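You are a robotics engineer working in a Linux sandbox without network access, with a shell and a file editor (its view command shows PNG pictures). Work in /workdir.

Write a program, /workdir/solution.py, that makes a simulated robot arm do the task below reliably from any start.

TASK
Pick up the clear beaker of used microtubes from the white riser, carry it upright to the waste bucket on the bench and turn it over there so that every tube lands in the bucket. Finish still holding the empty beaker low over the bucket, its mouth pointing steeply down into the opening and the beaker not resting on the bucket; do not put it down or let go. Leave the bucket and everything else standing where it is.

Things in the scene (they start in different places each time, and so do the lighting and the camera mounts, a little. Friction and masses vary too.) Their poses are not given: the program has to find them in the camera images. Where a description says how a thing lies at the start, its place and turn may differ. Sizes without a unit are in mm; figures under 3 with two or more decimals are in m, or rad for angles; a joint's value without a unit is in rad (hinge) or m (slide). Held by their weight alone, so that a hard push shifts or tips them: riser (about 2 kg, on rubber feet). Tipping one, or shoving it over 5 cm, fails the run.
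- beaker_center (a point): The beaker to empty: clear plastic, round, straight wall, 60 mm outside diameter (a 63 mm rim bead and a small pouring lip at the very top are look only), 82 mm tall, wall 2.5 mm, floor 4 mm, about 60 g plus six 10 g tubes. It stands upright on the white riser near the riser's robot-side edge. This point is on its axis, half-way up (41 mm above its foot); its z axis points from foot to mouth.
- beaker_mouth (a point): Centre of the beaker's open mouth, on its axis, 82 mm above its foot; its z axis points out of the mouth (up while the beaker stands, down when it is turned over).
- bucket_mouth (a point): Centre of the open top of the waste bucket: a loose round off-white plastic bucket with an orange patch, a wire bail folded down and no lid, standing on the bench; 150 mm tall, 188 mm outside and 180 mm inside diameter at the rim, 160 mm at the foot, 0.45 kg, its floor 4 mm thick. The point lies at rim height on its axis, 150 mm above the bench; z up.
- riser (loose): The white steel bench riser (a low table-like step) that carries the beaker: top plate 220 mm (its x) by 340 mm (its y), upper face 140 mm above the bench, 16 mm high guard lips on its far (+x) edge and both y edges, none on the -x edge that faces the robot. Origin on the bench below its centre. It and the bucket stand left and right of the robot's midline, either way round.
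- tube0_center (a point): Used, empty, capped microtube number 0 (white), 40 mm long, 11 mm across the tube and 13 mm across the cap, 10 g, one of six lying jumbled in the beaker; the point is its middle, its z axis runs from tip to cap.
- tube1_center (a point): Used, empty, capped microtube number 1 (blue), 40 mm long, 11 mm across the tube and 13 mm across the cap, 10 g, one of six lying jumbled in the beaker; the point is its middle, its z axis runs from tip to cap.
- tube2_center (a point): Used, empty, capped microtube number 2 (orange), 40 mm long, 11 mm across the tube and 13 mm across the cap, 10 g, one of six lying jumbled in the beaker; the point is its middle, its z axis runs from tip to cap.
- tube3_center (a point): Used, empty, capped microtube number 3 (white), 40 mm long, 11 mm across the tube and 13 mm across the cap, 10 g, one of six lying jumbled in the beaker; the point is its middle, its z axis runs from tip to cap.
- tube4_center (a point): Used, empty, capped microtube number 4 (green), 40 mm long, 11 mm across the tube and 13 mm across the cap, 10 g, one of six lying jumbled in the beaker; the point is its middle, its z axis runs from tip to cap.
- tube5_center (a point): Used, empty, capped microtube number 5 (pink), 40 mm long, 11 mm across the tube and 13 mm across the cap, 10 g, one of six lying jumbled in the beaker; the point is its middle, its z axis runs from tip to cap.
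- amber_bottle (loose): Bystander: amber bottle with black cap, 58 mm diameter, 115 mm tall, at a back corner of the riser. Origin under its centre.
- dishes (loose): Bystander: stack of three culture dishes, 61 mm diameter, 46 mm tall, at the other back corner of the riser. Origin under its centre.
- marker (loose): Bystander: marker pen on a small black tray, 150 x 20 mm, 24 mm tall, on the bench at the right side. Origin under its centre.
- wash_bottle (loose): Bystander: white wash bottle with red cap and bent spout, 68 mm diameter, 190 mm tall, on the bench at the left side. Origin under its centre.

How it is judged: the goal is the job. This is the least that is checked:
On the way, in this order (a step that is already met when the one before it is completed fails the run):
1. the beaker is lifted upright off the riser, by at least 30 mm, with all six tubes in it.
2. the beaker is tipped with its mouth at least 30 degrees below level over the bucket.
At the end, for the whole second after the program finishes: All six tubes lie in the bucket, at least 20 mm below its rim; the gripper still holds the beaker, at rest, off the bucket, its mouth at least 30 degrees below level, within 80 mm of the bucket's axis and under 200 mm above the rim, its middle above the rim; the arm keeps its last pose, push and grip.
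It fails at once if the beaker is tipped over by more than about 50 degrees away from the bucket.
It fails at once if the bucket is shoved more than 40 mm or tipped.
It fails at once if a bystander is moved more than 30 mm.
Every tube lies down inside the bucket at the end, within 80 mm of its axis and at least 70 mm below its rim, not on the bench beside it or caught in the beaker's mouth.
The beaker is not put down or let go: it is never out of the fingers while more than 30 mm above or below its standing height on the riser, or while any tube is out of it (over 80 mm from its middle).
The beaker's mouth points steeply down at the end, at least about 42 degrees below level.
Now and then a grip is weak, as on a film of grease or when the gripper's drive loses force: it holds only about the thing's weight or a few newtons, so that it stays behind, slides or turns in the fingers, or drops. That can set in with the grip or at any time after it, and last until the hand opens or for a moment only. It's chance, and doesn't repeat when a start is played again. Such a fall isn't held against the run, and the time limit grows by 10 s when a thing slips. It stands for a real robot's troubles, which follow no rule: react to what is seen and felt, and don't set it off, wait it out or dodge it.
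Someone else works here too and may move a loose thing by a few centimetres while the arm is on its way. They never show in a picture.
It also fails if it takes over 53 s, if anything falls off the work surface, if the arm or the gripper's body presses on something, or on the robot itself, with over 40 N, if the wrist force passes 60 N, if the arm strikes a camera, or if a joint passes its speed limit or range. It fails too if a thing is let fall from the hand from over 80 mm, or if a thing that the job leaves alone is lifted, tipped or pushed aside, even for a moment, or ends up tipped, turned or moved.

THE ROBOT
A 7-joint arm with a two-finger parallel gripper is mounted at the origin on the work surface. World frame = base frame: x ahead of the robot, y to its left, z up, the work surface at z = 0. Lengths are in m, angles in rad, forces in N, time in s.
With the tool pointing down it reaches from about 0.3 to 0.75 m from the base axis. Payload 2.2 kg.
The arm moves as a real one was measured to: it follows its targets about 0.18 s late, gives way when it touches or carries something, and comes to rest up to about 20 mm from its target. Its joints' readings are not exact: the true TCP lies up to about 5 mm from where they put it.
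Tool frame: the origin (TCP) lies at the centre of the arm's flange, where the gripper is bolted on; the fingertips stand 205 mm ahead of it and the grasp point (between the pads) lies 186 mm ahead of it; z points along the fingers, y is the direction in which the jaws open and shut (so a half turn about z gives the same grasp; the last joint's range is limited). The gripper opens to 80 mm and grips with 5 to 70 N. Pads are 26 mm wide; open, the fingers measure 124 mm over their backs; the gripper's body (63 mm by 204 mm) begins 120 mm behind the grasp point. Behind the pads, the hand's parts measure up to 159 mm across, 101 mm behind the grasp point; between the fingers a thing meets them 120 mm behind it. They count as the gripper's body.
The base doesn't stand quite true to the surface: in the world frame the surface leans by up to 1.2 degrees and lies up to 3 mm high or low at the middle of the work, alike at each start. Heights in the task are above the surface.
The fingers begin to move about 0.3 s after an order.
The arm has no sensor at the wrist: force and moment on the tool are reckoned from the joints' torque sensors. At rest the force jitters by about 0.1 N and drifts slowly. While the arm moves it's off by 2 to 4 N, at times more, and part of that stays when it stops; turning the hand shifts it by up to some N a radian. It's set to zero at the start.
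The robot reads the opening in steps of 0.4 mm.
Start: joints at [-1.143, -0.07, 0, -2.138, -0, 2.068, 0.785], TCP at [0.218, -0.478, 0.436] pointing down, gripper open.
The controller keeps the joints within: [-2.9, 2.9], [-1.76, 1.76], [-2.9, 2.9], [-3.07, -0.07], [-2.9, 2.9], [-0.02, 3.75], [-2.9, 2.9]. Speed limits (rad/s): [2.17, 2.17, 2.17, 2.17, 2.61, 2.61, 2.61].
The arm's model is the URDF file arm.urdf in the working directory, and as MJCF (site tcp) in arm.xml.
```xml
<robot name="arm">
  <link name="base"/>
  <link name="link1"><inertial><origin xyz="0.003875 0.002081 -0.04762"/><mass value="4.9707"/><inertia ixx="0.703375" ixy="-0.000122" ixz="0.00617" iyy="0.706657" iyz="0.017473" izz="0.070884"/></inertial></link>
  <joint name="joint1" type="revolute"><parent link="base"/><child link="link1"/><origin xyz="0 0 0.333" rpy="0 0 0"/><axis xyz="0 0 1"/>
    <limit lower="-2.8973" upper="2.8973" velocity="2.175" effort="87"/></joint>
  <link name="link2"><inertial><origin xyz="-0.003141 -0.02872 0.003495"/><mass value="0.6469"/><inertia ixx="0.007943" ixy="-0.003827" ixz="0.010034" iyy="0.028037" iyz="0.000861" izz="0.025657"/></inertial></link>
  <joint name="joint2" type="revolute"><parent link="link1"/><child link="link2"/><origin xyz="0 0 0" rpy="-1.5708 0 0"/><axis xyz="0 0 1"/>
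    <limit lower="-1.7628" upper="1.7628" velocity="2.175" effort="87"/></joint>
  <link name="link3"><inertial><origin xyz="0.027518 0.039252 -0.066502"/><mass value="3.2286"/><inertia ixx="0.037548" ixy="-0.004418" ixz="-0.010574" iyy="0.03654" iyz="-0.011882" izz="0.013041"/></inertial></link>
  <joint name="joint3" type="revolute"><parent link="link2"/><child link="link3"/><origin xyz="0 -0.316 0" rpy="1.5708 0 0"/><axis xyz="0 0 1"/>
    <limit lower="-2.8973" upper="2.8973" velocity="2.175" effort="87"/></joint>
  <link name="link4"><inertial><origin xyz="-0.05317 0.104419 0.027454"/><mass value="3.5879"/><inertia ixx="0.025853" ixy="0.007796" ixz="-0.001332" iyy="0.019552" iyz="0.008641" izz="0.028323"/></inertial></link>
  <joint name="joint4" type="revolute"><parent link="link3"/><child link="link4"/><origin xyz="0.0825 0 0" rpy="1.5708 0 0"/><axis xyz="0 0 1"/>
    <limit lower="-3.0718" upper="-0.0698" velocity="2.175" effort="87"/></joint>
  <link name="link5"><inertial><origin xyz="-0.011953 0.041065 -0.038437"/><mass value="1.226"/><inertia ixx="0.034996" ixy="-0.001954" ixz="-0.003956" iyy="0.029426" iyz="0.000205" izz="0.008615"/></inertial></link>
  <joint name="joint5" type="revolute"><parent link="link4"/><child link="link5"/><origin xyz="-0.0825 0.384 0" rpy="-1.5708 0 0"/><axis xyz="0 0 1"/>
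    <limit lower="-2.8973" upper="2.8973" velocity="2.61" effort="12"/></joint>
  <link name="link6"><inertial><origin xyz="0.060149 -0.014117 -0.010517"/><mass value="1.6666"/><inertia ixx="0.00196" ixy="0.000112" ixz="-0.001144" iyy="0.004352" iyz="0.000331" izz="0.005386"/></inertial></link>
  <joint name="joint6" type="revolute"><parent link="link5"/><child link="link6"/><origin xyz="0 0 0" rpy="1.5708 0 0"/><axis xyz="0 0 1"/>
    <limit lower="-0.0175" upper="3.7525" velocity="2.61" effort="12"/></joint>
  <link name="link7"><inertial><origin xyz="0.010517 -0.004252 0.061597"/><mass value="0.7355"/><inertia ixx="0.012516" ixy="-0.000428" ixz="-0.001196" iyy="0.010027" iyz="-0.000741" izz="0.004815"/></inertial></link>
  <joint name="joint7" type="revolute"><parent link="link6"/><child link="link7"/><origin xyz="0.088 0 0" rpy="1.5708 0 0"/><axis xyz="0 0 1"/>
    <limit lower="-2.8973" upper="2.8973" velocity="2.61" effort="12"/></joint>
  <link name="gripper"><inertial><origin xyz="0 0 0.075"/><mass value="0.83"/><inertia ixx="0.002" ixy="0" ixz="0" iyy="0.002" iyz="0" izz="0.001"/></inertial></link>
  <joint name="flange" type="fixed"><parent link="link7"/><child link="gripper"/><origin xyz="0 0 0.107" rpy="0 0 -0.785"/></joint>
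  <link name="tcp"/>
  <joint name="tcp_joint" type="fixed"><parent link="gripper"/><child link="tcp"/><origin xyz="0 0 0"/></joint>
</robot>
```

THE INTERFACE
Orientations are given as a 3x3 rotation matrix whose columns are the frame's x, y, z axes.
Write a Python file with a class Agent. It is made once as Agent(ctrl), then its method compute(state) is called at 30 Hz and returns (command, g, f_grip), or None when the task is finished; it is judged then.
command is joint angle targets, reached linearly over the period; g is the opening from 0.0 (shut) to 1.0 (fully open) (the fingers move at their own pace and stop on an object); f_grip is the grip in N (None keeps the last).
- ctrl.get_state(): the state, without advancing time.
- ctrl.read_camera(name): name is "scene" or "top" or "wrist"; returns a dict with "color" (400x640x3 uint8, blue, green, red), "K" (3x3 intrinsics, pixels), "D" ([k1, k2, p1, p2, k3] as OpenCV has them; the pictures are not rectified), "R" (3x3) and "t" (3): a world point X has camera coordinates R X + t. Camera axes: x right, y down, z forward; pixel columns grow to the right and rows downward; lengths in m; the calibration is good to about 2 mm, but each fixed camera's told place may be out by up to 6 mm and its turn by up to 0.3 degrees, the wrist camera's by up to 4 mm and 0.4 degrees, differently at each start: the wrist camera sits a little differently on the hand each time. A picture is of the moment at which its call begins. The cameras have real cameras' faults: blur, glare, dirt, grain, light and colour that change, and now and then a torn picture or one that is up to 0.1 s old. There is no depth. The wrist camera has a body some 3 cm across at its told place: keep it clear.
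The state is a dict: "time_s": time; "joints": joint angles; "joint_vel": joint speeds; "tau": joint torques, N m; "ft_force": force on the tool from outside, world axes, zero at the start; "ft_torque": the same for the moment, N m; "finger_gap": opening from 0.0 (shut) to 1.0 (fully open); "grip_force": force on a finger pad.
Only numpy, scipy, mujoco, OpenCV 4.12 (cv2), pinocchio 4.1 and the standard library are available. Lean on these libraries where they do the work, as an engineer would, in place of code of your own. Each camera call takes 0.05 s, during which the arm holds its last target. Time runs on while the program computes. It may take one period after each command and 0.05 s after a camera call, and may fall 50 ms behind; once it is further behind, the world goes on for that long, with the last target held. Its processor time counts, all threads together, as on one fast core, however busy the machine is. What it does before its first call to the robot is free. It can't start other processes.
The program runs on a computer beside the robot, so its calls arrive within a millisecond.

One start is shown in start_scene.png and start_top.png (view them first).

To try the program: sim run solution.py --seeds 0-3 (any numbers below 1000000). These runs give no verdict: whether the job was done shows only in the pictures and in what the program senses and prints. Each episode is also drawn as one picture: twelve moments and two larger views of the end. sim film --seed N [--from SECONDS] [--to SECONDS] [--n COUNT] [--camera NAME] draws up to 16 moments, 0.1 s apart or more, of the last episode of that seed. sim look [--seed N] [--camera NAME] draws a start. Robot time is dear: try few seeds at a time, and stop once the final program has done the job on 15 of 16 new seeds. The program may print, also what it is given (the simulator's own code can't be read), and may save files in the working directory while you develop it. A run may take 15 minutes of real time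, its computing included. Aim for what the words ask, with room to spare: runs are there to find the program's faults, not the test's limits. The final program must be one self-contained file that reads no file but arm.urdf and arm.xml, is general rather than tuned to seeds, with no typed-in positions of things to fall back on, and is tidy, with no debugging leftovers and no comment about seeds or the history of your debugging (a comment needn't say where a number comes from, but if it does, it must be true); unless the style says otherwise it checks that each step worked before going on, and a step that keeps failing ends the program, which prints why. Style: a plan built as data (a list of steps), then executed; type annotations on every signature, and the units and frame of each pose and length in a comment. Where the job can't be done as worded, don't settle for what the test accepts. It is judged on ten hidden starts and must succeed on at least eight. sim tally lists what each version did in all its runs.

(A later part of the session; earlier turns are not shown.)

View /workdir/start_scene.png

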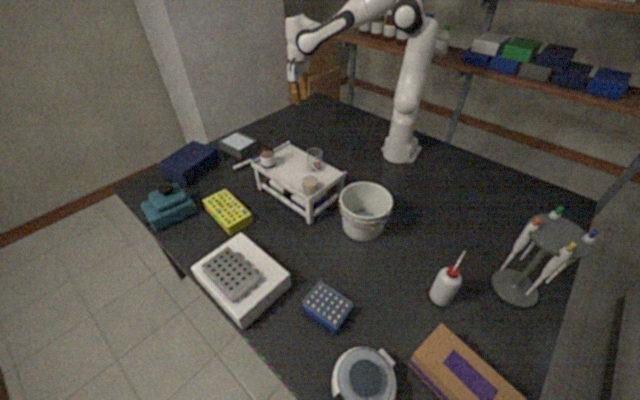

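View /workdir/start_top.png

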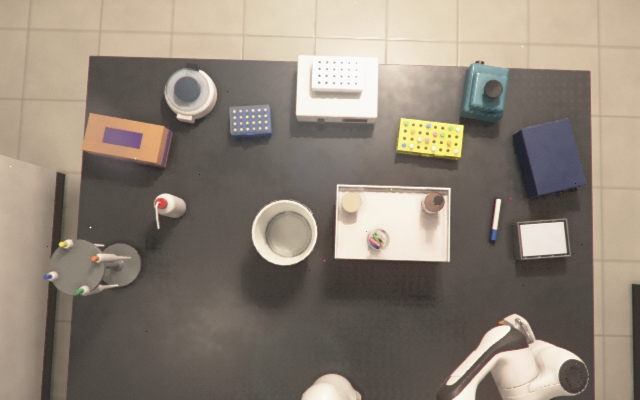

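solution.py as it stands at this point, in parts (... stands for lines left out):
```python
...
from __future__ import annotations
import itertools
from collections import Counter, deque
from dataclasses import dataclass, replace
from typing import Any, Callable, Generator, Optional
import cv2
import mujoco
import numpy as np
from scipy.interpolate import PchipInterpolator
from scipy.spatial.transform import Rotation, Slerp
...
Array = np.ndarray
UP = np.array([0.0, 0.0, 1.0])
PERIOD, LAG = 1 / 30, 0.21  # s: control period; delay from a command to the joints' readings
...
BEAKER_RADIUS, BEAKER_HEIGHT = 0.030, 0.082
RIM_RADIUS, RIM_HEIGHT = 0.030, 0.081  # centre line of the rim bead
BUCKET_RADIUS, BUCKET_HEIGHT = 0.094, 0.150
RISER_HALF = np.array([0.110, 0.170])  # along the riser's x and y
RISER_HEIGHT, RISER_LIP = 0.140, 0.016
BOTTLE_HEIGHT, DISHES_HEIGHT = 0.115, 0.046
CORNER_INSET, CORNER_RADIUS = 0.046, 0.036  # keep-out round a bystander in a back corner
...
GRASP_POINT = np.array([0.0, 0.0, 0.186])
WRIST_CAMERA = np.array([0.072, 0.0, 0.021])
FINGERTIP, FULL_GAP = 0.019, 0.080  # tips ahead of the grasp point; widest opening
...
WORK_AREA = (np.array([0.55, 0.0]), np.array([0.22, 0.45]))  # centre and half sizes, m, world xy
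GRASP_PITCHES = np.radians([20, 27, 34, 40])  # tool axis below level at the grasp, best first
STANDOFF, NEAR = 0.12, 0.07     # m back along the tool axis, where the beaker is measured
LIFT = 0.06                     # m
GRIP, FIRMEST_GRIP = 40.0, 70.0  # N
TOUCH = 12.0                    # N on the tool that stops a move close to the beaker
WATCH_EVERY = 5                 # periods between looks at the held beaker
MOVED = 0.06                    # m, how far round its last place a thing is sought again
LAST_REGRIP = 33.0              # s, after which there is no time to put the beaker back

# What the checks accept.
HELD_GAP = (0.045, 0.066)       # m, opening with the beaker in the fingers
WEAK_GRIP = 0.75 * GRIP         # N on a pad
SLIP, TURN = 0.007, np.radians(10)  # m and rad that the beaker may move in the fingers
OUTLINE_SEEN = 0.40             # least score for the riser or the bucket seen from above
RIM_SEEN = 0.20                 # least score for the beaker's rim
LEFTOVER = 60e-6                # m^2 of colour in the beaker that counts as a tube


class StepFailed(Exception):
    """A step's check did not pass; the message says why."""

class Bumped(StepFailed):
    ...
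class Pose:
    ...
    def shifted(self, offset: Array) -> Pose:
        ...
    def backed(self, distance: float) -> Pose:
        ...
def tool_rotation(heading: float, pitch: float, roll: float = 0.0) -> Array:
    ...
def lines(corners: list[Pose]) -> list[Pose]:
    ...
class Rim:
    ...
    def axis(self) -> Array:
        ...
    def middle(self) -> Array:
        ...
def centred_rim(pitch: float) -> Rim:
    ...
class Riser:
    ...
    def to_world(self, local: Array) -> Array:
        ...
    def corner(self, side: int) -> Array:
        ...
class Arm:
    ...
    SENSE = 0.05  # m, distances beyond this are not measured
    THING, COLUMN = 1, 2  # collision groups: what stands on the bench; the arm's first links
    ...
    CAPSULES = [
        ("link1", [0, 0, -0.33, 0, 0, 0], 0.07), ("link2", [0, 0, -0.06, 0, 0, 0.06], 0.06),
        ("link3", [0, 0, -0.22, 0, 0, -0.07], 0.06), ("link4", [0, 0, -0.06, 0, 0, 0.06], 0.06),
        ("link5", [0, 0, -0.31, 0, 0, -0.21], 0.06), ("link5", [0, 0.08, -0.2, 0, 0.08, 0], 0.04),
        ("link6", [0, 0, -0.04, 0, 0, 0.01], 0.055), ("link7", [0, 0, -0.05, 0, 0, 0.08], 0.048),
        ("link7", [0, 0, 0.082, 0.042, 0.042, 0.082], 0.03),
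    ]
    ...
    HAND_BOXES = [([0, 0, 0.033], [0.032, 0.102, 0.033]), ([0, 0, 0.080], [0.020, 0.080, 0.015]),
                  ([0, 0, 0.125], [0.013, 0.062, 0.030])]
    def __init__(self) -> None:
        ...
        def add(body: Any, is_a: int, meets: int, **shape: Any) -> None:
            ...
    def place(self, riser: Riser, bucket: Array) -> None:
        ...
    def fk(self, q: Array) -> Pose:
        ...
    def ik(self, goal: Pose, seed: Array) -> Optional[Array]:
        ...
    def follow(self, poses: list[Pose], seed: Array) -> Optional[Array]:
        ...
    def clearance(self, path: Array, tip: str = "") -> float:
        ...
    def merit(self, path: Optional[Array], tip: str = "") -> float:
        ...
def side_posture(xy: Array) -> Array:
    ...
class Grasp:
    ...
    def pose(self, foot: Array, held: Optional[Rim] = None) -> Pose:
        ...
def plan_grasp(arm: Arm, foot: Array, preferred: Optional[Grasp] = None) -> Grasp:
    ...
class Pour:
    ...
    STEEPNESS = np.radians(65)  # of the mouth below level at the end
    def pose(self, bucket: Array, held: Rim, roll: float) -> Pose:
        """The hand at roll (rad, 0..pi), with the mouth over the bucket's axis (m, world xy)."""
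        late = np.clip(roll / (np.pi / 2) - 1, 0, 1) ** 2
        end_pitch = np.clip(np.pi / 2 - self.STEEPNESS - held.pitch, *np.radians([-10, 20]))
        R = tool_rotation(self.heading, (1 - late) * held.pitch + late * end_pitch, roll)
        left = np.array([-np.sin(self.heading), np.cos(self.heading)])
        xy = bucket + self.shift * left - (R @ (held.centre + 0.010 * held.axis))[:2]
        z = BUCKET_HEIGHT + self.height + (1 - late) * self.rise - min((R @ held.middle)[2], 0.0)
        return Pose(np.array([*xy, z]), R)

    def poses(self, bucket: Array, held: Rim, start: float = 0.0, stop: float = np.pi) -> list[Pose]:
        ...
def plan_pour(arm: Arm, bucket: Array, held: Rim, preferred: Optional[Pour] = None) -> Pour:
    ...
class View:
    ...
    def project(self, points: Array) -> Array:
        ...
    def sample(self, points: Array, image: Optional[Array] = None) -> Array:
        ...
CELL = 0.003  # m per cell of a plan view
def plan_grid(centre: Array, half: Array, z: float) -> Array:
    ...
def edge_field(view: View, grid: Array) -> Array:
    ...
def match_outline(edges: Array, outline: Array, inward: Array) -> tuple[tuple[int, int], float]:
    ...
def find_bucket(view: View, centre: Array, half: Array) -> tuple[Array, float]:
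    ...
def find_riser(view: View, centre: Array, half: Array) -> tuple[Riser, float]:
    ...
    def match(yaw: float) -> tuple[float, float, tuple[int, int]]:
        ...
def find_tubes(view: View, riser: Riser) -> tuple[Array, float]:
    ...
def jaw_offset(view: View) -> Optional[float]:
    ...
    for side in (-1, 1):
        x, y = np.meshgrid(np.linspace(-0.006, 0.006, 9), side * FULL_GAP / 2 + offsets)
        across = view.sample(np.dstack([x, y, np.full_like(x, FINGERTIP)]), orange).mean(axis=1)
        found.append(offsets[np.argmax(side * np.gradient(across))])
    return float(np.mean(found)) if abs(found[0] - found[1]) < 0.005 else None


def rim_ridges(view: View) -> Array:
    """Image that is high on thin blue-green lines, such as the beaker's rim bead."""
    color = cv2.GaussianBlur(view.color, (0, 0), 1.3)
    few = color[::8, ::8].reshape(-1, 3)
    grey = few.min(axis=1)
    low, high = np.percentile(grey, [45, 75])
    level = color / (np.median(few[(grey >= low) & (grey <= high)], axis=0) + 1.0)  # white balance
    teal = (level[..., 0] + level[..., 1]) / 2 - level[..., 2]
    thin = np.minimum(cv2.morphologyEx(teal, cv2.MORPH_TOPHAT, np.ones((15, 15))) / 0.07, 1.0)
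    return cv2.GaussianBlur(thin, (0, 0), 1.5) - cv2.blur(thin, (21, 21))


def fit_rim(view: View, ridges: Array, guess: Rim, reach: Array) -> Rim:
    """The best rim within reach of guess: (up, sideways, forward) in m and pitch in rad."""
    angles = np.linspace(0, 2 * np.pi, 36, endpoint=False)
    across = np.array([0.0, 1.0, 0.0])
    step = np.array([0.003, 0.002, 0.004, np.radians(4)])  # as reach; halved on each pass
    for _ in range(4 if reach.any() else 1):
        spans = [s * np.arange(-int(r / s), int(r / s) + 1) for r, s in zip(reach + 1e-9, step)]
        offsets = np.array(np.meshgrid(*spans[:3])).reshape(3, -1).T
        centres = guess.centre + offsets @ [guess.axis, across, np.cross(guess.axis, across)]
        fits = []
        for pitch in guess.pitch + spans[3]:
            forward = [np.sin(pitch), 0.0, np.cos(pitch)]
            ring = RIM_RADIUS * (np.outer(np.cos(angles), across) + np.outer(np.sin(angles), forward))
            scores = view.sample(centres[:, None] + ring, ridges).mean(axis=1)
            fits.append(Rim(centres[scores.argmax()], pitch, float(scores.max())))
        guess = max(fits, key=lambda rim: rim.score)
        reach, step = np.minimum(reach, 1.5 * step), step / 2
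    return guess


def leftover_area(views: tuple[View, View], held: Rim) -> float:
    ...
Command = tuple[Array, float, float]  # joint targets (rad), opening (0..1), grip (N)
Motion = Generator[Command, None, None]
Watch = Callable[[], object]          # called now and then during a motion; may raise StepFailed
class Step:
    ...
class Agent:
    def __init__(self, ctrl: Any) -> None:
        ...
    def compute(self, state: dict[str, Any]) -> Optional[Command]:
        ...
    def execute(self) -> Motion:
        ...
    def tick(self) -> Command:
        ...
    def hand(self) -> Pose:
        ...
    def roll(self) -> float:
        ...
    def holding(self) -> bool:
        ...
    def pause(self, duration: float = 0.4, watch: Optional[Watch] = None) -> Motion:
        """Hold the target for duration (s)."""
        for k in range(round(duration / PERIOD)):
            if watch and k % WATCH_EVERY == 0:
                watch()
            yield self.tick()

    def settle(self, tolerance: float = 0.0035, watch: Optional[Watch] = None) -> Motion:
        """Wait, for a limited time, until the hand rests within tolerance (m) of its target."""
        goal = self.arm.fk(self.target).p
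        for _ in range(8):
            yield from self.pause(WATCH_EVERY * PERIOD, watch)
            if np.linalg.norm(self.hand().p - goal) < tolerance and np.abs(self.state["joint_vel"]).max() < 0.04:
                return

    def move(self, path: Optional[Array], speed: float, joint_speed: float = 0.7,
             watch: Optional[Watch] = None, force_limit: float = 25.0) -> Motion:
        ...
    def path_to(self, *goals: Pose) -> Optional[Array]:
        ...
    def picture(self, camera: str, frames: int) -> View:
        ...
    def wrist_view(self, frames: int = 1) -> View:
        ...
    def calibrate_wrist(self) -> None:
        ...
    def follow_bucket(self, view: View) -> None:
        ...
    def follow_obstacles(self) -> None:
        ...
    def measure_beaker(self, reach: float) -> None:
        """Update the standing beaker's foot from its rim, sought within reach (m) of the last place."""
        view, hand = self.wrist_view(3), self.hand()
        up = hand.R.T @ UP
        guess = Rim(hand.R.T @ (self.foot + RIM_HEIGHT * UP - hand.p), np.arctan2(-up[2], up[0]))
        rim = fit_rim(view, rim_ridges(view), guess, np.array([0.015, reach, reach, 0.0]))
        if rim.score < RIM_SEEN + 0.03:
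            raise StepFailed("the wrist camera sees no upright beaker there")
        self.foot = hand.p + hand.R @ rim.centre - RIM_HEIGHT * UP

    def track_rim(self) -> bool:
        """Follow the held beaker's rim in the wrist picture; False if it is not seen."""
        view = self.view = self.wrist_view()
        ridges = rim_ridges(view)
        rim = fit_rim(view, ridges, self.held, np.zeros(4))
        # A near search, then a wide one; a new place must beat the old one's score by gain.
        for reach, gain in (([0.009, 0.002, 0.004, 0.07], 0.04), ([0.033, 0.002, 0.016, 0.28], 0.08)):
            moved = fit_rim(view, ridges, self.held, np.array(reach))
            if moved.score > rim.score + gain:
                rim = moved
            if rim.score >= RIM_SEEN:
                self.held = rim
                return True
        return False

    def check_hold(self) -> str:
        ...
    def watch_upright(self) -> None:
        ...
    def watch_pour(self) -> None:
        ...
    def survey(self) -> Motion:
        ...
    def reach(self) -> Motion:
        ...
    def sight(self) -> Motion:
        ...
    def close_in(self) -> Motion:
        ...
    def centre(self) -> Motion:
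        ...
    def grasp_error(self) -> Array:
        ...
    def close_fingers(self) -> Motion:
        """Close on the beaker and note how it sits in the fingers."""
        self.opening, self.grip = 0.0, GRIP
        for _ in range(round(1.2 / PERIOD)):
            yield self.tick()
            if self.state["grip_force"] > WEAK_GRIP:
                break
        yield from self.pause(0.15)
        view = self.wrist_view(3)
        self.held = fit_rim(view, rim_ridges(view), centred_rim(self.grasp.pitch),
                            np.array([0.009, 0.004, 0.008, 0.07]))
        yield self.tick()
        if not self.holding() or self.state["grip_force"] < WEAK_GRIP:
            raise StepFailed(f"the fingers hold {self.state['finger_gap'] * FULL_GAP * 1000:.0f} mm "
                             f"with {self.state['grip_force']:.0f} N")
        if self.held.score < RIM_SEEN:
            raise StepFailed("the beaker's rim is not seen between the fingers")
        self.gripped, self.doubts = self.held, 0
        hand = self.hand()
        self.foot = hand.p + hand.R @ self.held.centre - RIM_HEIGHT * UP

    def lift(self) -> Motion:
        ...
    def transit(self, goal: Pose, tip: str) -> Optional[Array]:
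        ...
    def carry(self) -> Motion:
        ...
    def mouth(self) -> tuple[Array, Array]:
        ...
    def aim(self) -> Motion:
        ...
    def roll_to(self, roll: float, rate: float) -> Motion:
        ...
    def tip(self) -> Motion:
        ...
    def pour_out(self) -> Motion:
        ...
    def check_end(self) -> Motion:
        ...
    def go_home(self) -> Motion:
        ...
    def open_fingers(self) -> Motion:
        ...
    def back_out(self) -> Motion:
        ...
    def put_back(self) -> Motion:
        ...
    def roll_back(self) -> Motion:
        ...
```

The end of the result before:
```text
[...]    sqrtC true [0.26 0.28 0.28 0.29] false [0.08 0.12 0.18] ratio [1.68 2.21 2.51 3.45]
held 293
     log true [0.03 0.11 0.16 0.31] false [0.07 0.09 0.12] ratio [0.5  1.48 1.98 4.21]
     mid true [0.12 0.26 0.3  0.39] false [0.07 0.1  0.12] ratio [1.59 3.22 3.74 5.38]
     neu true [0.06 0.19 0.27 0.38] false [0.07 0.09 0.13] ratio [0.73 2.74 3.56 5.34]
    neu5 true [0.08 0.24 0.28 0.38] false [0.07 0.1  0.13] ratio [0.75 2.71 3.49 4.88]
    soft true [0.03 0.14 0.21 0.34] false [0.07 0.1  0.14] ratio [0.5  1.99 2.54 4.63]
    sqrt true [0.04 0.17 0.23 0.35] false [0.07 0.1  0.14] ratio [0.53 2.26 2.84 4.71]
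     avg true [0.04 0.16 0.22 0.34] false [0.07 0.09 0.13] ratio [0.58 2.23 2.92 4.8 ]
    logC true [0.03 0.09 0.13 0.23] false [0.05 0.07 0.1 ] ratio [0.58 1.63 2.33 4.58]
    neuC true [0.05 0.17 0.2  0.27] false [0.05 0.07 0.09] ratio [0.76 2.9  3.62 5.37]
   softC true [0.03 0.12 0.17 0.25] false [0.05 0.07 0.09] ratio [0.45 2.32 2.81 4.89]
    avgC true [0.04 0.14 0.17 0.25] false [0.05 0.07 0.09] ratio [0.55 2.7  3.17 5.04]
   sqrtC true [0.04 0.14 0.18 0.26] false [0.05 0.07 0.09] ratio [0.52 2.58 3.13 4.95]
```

```bash
cd /workdir; python - <<'E'
s=open('dev/t13.py').read()
a=s.index("    M=dict(");b=s.index("    return M")
s=s[:a]+'''    M=dict(log=fin(T(np.log(c+8)),.06),mid=fin(T(c/mid),.07),neu=fin(T(lev),.07))
    M['avg']=(M['mid']+M['neu'])/2; M['max']=np.maximum(M['mid'],M['neu'])
'''+s[b:]
open('dev/t13.py','w').write(s)
E
OMP_NUM_THREADS=1 python dev/t13.py
```

```text
standing 57
     log true [0.26 0.27 0.31 0.4 ] false [0.12 0.15 0.23] ratio [1.83 1.95 2.3  3.48]
     mid true [0.15 0.36 0.39 0.44] false [0.12 0.16 0.31] ratio [0.78 1.6  2.34 3.74]
     neu true [0.39 0.4  0.41 0.44] false [0.13 0.15 0.27] ratio [1.84 2.36 2.71 3.83]
     avg true [0.29 0.39 0.4  0.44] false [0.12 0.16 0.29] ratio [1.68 1.86 2.54 3.77]
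     max true [0.41 0.42 0.43 0.46] false [0.14 0.21 0.33] ratio [1.53 1.72 2.17 3.3 ]
held 293
     log true [0.03 0.11 0.16 0.31] false [0.07 0.09 0.12] ratio [0.5  1.48 1.98 4.21]
     mid true [0.12 0.26 0.3  0.39] false [0.07 0.1  0.12] ratio [1.59 3.22 3.74 5.38]
     neu true [0.06 0.19 0.27 0.38] false [0.07 0.09 0.13] ratio [0.73 2.74 3.56 5.34]
     avg true [0.1  0.23 0.28 0.38] false [0.07 0.09 0.13] ratio [1.71 3.13 3.73 5.49]
     max true [0.14 0.26 0.32 0.41] false [0.09 0.13 0.19] ratio [1.61 2.47 3.07 4.31]
```

```bash
cd /workdir; python - <<'E'
s=open('solution.py').read()
def rep(a,b):
    global s
    assert s.count(a)==1,a
    s=s.replace(a,b)
def between(a,b,new):
    global s
    i=s.index(a); j=s.index(b,i) if b else len(s); s=s[:i]+new+s[j:]
between("def rim_ridges","def fit_rim",'''def white_points(color: Array) -> tuple[Array, Array]:
    """Two colours to balance a picture by: that of its greyest parts, and that of its mid-tones."""
    few = color[::8, ::8].reshape(-1, 3) + 1.0
    least, most = few.min(axis=1), few.max(axis=1)
    low, high = np.percentile(least, [45, 75])
    mid_tone = np.median(few[(least >= low) & (least <= high)], axis=0)
    usable = (least >= np.percentile(least, 40)) & (most < 245)
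    if not usable.any():
        return mid_tone, mid_tone
    greyness = (least + 4.0) / (most + 4.0)
    grey = few[usable & (greyness >= np.median(greyness[usable]))]
    return np.median(grey / grey.mean(axis=1, keepdims=True), axis=0) * mid_tone.mean(), mid_tone


def rim_ridges(view: View, on_riser: bool) -> Array:
    """Image that is high on thin blue-green lines, such as the beaker's rim bead. On the riser
    the rim's background is white; elsewhere it may have any colour."""
    color = cv2.GaussianBlur(view.color, (0, 0), 1.3)
    grey, mid_tone = white_points(color)
    strengths = []
    for white in [grey] if on_riser else [grey, mid_tone]:
        teal = color @ (np.array([0.5, 0.5, -1.0]) / white).astype(np.float32)
        strengths.append(np.minimum(cv2.morphologyEx(teal, cv2.MORPH_TOPHAT, np.ones((15, 15))) / 0.07, 1.0))
    thin = np.mean(strengths, axis=0)
    return cv2.GaussianBlur(thin, (0, 0), 1.5) - cv2.blur(thin, (21, 21))


''')
rep("rim = fit_rim(view, rim_ridges(view), guess,","rim = fit_rim(view, rim_ridges(view, on_riser=True), guess,")
rep("rim.score < RIM_SEEN + 0.03","rim.score < RIM_FOUND")
rep("ridges = rim_ridges(view)\n","ridges = rim_ridges(view, on_riser=False)\n")
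rep("fit_rim(view, rim_ridges(view), centred_rim","fit_rim(view, rim_ridges(view, on_riser=True), centred_rim")
rep("RIM_SEEN = 0.20                 # least score for the beaker's rim","RIM_FOUND, RIM_SEEN = 0.25, 0.20  # least scores for the rim of the standing and the held beaker")
rep('''    def settle(self, tolerance: float = 0.0035, watch: Optional[Watch] = None) -> Motion:''','''    def settle(self, tolerance: float = 0.0035) -> Motion:''')
rep('''            yield from self.pause(WATCH_EVERY * PERIOD, watch)
            if np.linalg.norm(self.hand().p - goal) < tolerance and np.abs(self.state["joint_vel"]).max() < 0.04:
''','''            yield from self.pause(5 * PERIOD)
            at_rest = np.abs(self.state["joint_vel"]).max() < 0.04  # rad/s
            if at_rest and np.linalg.norm(self.hand().p - goal) < tolerance:
''')
rep('''        xy = bucket + self.shift''','''        # The tubes fly on past the mouth, so a point 10 mm beyond it is kept over the axis.
        xy = bucket + self.shift''')
open('solution.py','w').write(s)
s=open('dev/t13.py').read()
a=s.index("def maps");b=s.index("ang=")
s=s[:a]+"def maps(v): return dict(log=rim_ridges(v,True),held=rim_ridges(v,False))\n"+s[b:]
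open('dev/t13.py','w').write(s)
E
awk 'length>110' solution.py; OMP_NUM_THREADS=1 python dev/t13.py; sim run solution.py --seeds 104,200-206
```

```text
standing 57
     log true [0.39 0.4  0.41 0.44] false [0.13 0.15 0.27] ratio [1.87 2.31 2.68 3.77]
    held true [0.29 0.39 0.4  0.44] false [0.12 0.16 0.29] ratio [1.71 1.85 2.53 3.72]
held 293
     log true [0.06 0.19 0.27 0.38] false [0.07 0.09 0.13] ratio [0.73 2.74 3.56 5.34]
    held true [0.1  0.23 0.28 0.38] false [0.07 0.09 0.13] ratio [1.71 3.13 3.74 5.49]
seed 104: ran (22.56 s, 0.71 s of it while the program computed)
  peaks (forces smoothed over 0.04 s; joint_speed as a share of its limit): {'wrist_N': 2.27, 'joint_speed': 0.48}
  printed:
    Done: the beaker looks empty and is held mouth-down over the bucket.
seed 200: ran (23.28 s, 0.65 s of it while the program computed)
  peaks (forces smoothed over 0.04 s; joint_speed as a share of its limit): {'wrist_N': 1.81, 'joint_speed': 0.48}
  printed:
    Done: the beaker looks empty and is held mouth-down over the bucket.
seed 201: ran (23.71 s, 0.68 s of it while the program computed)
  peaks (forces smoothed over 0.04 s; joint_speed as a share of its limit): {'wrist_N': 1.98, 'joint_speed': 0.48}
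  printed:
    Done: the beaker looks empty and is held mouth-down over the bucket.
seed 202: ran (21.98 s, 0.68 s of it while the program computed)
  peaks (forces smoothed over 0.04 s; joint_speed as a share of its limit): {'wrist_N': 1.89, 'joint_speed': 0.48}
  printed:
    Done: the beaker looks empty and is held mouth-down over the bucket.
seed 203: ran (22.81 s, 0.66 s of it while the program computed)
  peaks (forces smoothed over 0.04 s; joint_speed as a share of its limit): {'wrist_N': 2.11, 'joint_speed': 0.48}
  printed:
    Done: the beaker looks empty and is held mouth-down over the bucket.
seed 204: ran (23.37 s, 0.68 s of it while the program computed)
  peaks (forces smoothed over 0.04 s; joint_speed as a share of its limit): {'wrist_N': 2.15, 'joint_speed': 0.48}
  printed:
    Done: the beaker looks empty and is held mouth-down over the bucket.
seed 205: ran (23.17 s, 0.68 s of it while the program computed)
  peaks (forces smoothed over 0.04 s; joint_speed as a share of its limit): {'wrist_N': 1.95, 'joint_speed': 0.49}
  printed:
    Done: the beaker looks empty and is held mouth-down over the bucket.
seed 206: ran (21.77 s, 0.66 s of it while the program computed)
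  peaks (forces smoothed over 0.04 s; joint_speed as a share of its limit): {'wrist_N': 1.8, 'joint_speed': 0.48}
  printed:
    Done: the beaker looks empty and is held mouth-down over the bucket.
seed 104 drawn, picture: /workdir/pics/film_46_104.png
seed 200 drawn, picture: /workdir/pics/film_46_200.png
seed 201 drawn, picture: /workdir/pics/film_46_201.png
seed 202 drawn, picture: /workdir/pics/film_46_202.png
seed 203 drawn, picture: /workdir/pics/film_46_203.png
seed 204 drawn, picture: /workdir/pics/film_46_204.png
seed 205 drawn, picture: /workdir/pics/film_46_205.png
seed 206 drawn, picture: /workdir/pics/film_46_206.png
8 run
```

```bash
cd /workdir; sim run solution.py --seeds 207-215; cat > dev/sheet.py <<'E'
import sys,glob,cv2,numpy as np,os
T=[]
for n in sys.argv[2:]:
    im=cv2.imread(max(glob.glob(f'pics/film_*_{n}.png'),key=os.path.getmtime))
    top=cv2.resize(im[810:1050,700:1120],(560,320),interpolation=cv2.INTER_CUBIC); w=im[800:1120,190:430]; sc=cv2.resize(im[510:640,990:1150],(160,130))
    t=np.hstack([w,top]); t[-130:,:160]=t[-130:,:160]; t[-130:,240:400]=sc; cv2.putText(t,n,(5,25),0,.8,(0,255,255),2); T.append(t)
T+=[T[0]*0]*(len(T)%2)
cv2.imwrite(sys.argv[1],np.vstack([np.hstack(T[i:i+2]) for i in range(0,len(T),2)]))
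E
python dev/sheet.py pics/A.png 200 201 202 203 204 205 206 207; python dev/sheet.py pics/B.png 208 209 210 211 212 213 214 215 104; sim tally
```

View /workdir/pics/A.png

View /workdir/pics/B.png

```text
seed 207: ran (23.47 s, 0.71 s of it while the program computed)
  peaks (forces smoothed over 0.04 s; joint_speed as a share of its limit): {'wrist_N': 2.31, 'joint_speed': 0.49}
  printed:
    Done: the beaker looks empty and is held mouth-down over the bucket.
seed 208: ran (23.67 s, 0.72 s of it while the program computed)
  peaks (forces smoothed over 0.04 s; joint_speed as a share of its limit): {'wrist_N': 2.14, 'joint_speed': 0.48}
  printed:
    Done: the beaker looks empty and is held mouth-down over the bucket.
seed 209: ran (22.27 s, 0.71 s of it while the program computed)
  peaks (forces smoothed over 0.04 s; joint_speed as a share of its limit): {'wrist_N': 1.67, 'joint_speed': 0.48}
  printed:
    Done: the beaker looks empty and is held mouth-down over the bucket.
seed 210: ran (23.67 s, 0.67 s of it while the program computed)
  peaks (forces smoothed over 0.04 s; joint_speed as a share of its limit): {'wrist_N': 2.15, 'joint_speed': 0.48}
  printed:
    Done: the beaker looks empty and is held mouth-down over the bucket.
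seed 211: ran (24.12 s, 0.67 s of it while the program computed)
  peaks (forces smoothed over 0.04 s; joint_speed as a share of its limit): {'wrist_N': 2.26, 'joint_speed': 0.48}
  printed:
    Done: the beaker looks empty and is held mouth-down over the bucket.
seed 212: ran (22.96 s, 0.64 s of it while the program computed)
  peaks (forces smoothed over 0.04 s; joint_speed as a share of its limit): {'wrist_N': 1.94, 'joint_speed': 0.48}
  printed:
    Done: the beaker looks empty and is held mouth-down over the bucket.
seed 213: ran (27.11 s, 0.66 s of it while the program computed)
  peaks (forces smoothed over 0.04 s; joint_speed as a share of its limit): {'wrist_N': 1.95, 'joint_speed': 0.48}
  printed:
    9.8 s: the grip gives (0 mm, 0 degrees, 30 N on a pad); squeezing harder
    10.1 s: step 'lift' failed: the grip is slipping (0 mm, 0 degrees, 11 N on a pad)
    Done: the beaker looks empty and is held mouth-down over the bucket.
seed 214: ran (40.62 s, 2.48 s of it while the program computed)
  peaks (forces smoothed over 0.04 s; joint_speed as a share of its limit): {'wrist_N': 1.76, 'joint_speed': 0.48}
  printed:
    4.3 s: step 'sight' failed: the wrist camera sees no upright beaker there
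    12.9 s: step 'sight' failed: the wrist camera sees no upright beaker there
    21.5 s: step 'sight' failed: the wrist camera sees no upright beaker there
    30.2 s: step 'sight' failed: the wrist camera sees no upright beaker there
    38.8 s: step 'sight' failed: the wrist camera sees no upright beaker there
    Giving up: no tries or no time left for step 'sight': the wrist camera sees no upright beaker there
seed 215: ran (22.21 s, 0.68 s of it while the program computed)
  peaks (forces smoothed over 0.04 s; joint_speed as a share of its limit): {'wrist_N': 2.22, 'joint_speed': 0.48}
  printed:
    Done: the beaker looks empty and is held mouth-down over the bucket.
seed 207 drawn, picture: /workdir/pics/film_55_207.png
seed 208 drawn, picture: /workdir/pics/film_55_208.png
seed 209 drawn, picture: /workdir/pics/film_55_209.png
seed 210 drawn, picture: /workdir/pics/film_55_210.png
seed 211 drawn, picture: /workdir/pics/film_55_211.png
seed 212 drawn, picture: /workdir/pics/film_55_212.png
seed 213 drawn, picture: /workdir/pics/film_55_213.png
seed 214 drawn, picture: /workdir/pics/film_55_214.png
seed 215 drawn, picture: /workdir/pics/film_55_215.png
9 run
version 1, dev/cap.py: 8 runs, on seeds 0-7; peak wrist force 0 N, highest fall 0 mm, largest shift of a thing to be left alone 0 mm
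version 2, dev/exp1.py: 4 runs, on seeds 0-3; peak wrist force 2 N, highest fall 0 mm, largest shift of a thing to be left alone 0 mm
version 3, dev/logged.py: 4 runs, on seeds 0-3; peak wrist force 3 N, highest fall 204 mm, largest shift of a thing to be left alone 0 mm
version 4, dev/logged.py: 4 runs, on seeds 0,4-6; peak wrist force 2 N, highest fall 272 mm, largest shift of a thing to be left alone 0 mm
version 5, dev/logged.py: 6 runs, on seeds 7-12; peak wrist force 2 N, highest fall 221 mm, largest shift of a thing to be left alone 0 mm
version 6, dev/injected.py: 3 runs, on seeds 8-9,13; peak wrist force 3 N, highest fall 287 mm, largest shift of a thing to be left alone 0 mm
version 7, solution.py: 8 runs, on seeds 100-107; peak wrist force 2 N, highest fall 225 mm, largest shift of a thing to be left alone 0 mm
version 8, dev/short.py: 1 runs, on seeds 104; peak wrist force 2 N, highest fall 0 mm, largest shift of a thing to be left alone 0 mm
version 9, solution.py as it stands: 17 runs, on seeds 104,200-215; peak wrist force 2 N, highest fall 283 mm, largest shift of a thing to be left alone 0 mm
```

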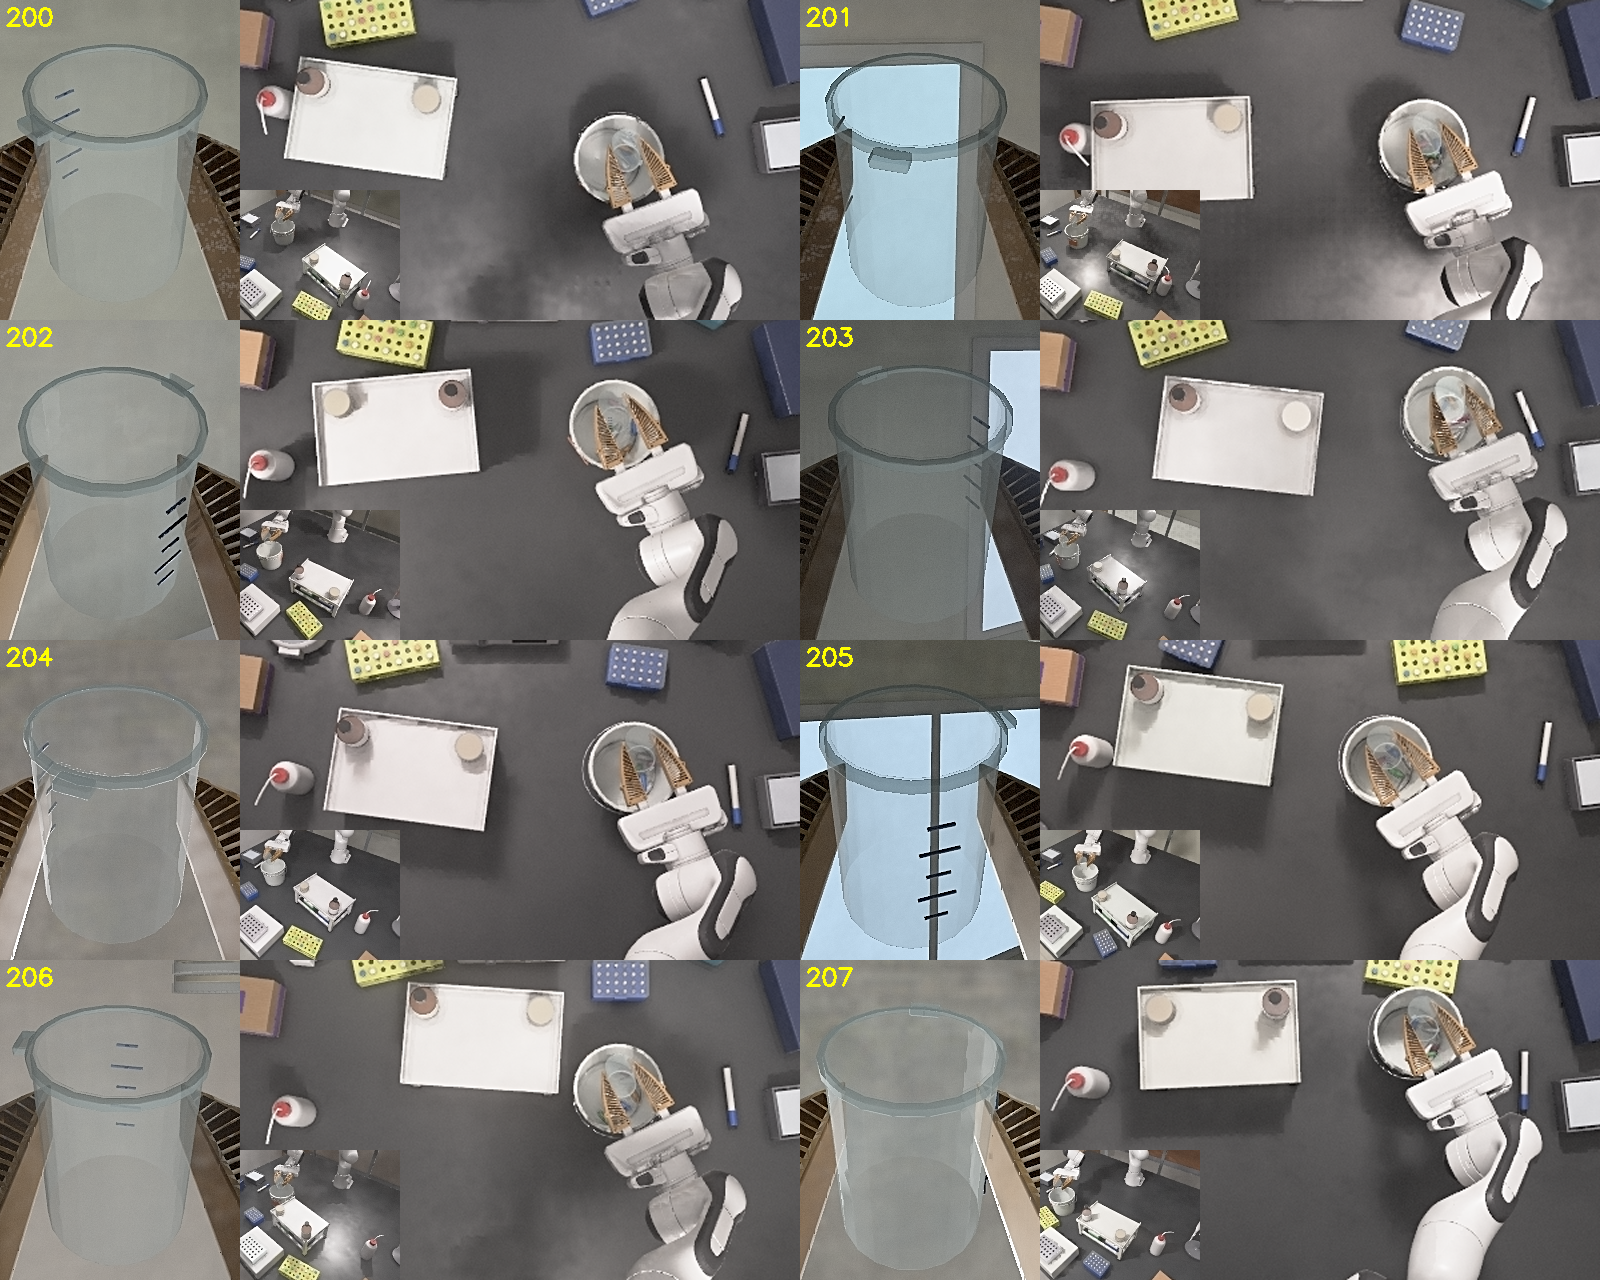

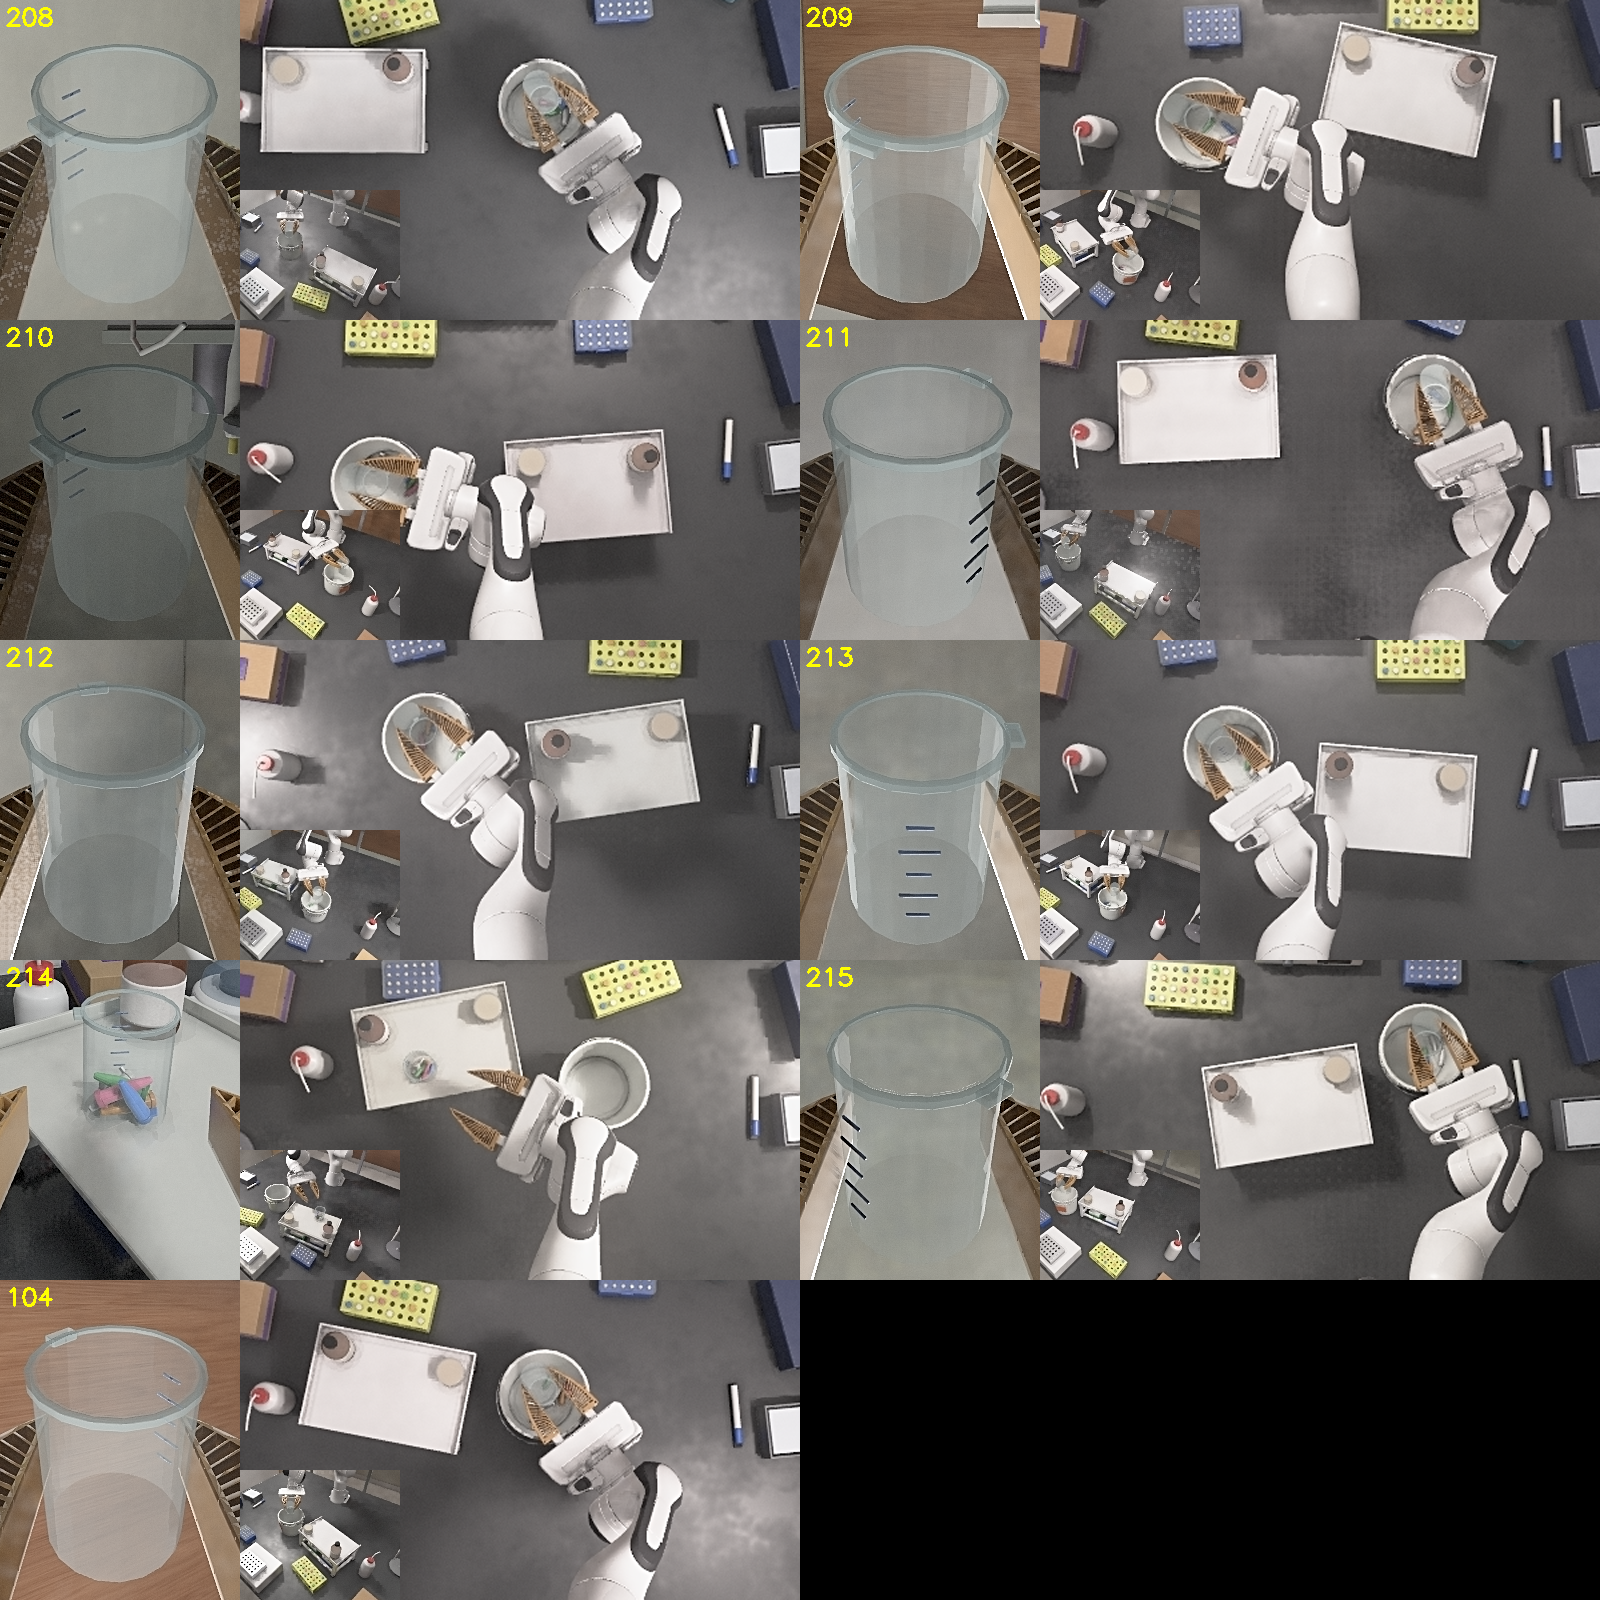

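```bash
cd /workdir; sim film --seed 214 --from 4.1 --to 4.3 --n 1 --camera wrist; sim look --seed 214 --camera wrist; ls -t pics | head -3
```

View /workdir/pics/film_55_214.png

```text
picture: /workdir/pics/part_2_214.png
picture: /workdir/pics/look_3.png
look_3.png
part_2_214.png
B.png
```

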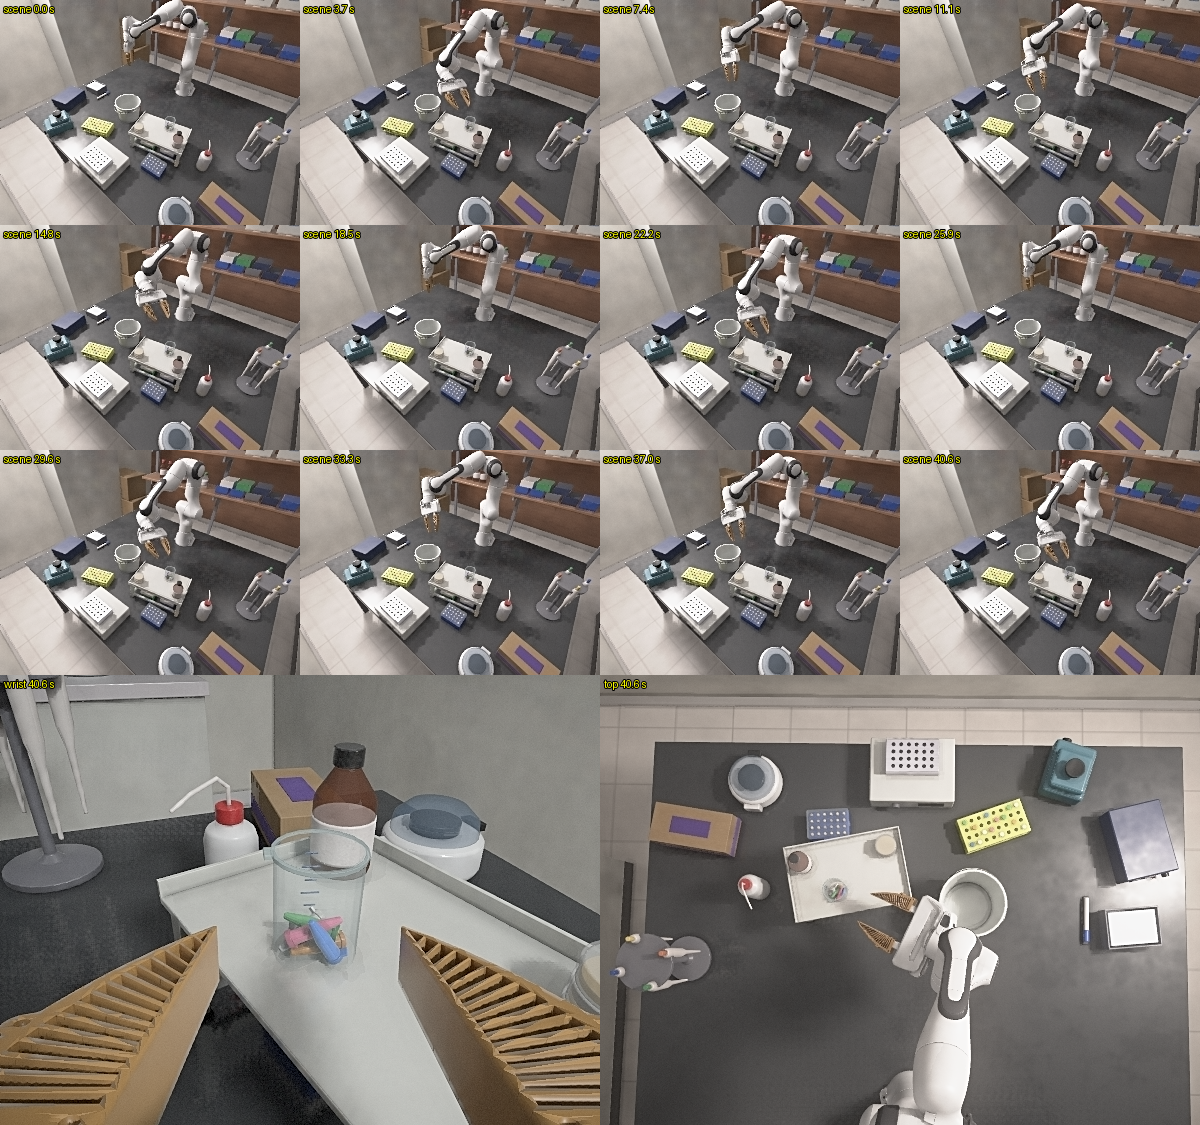

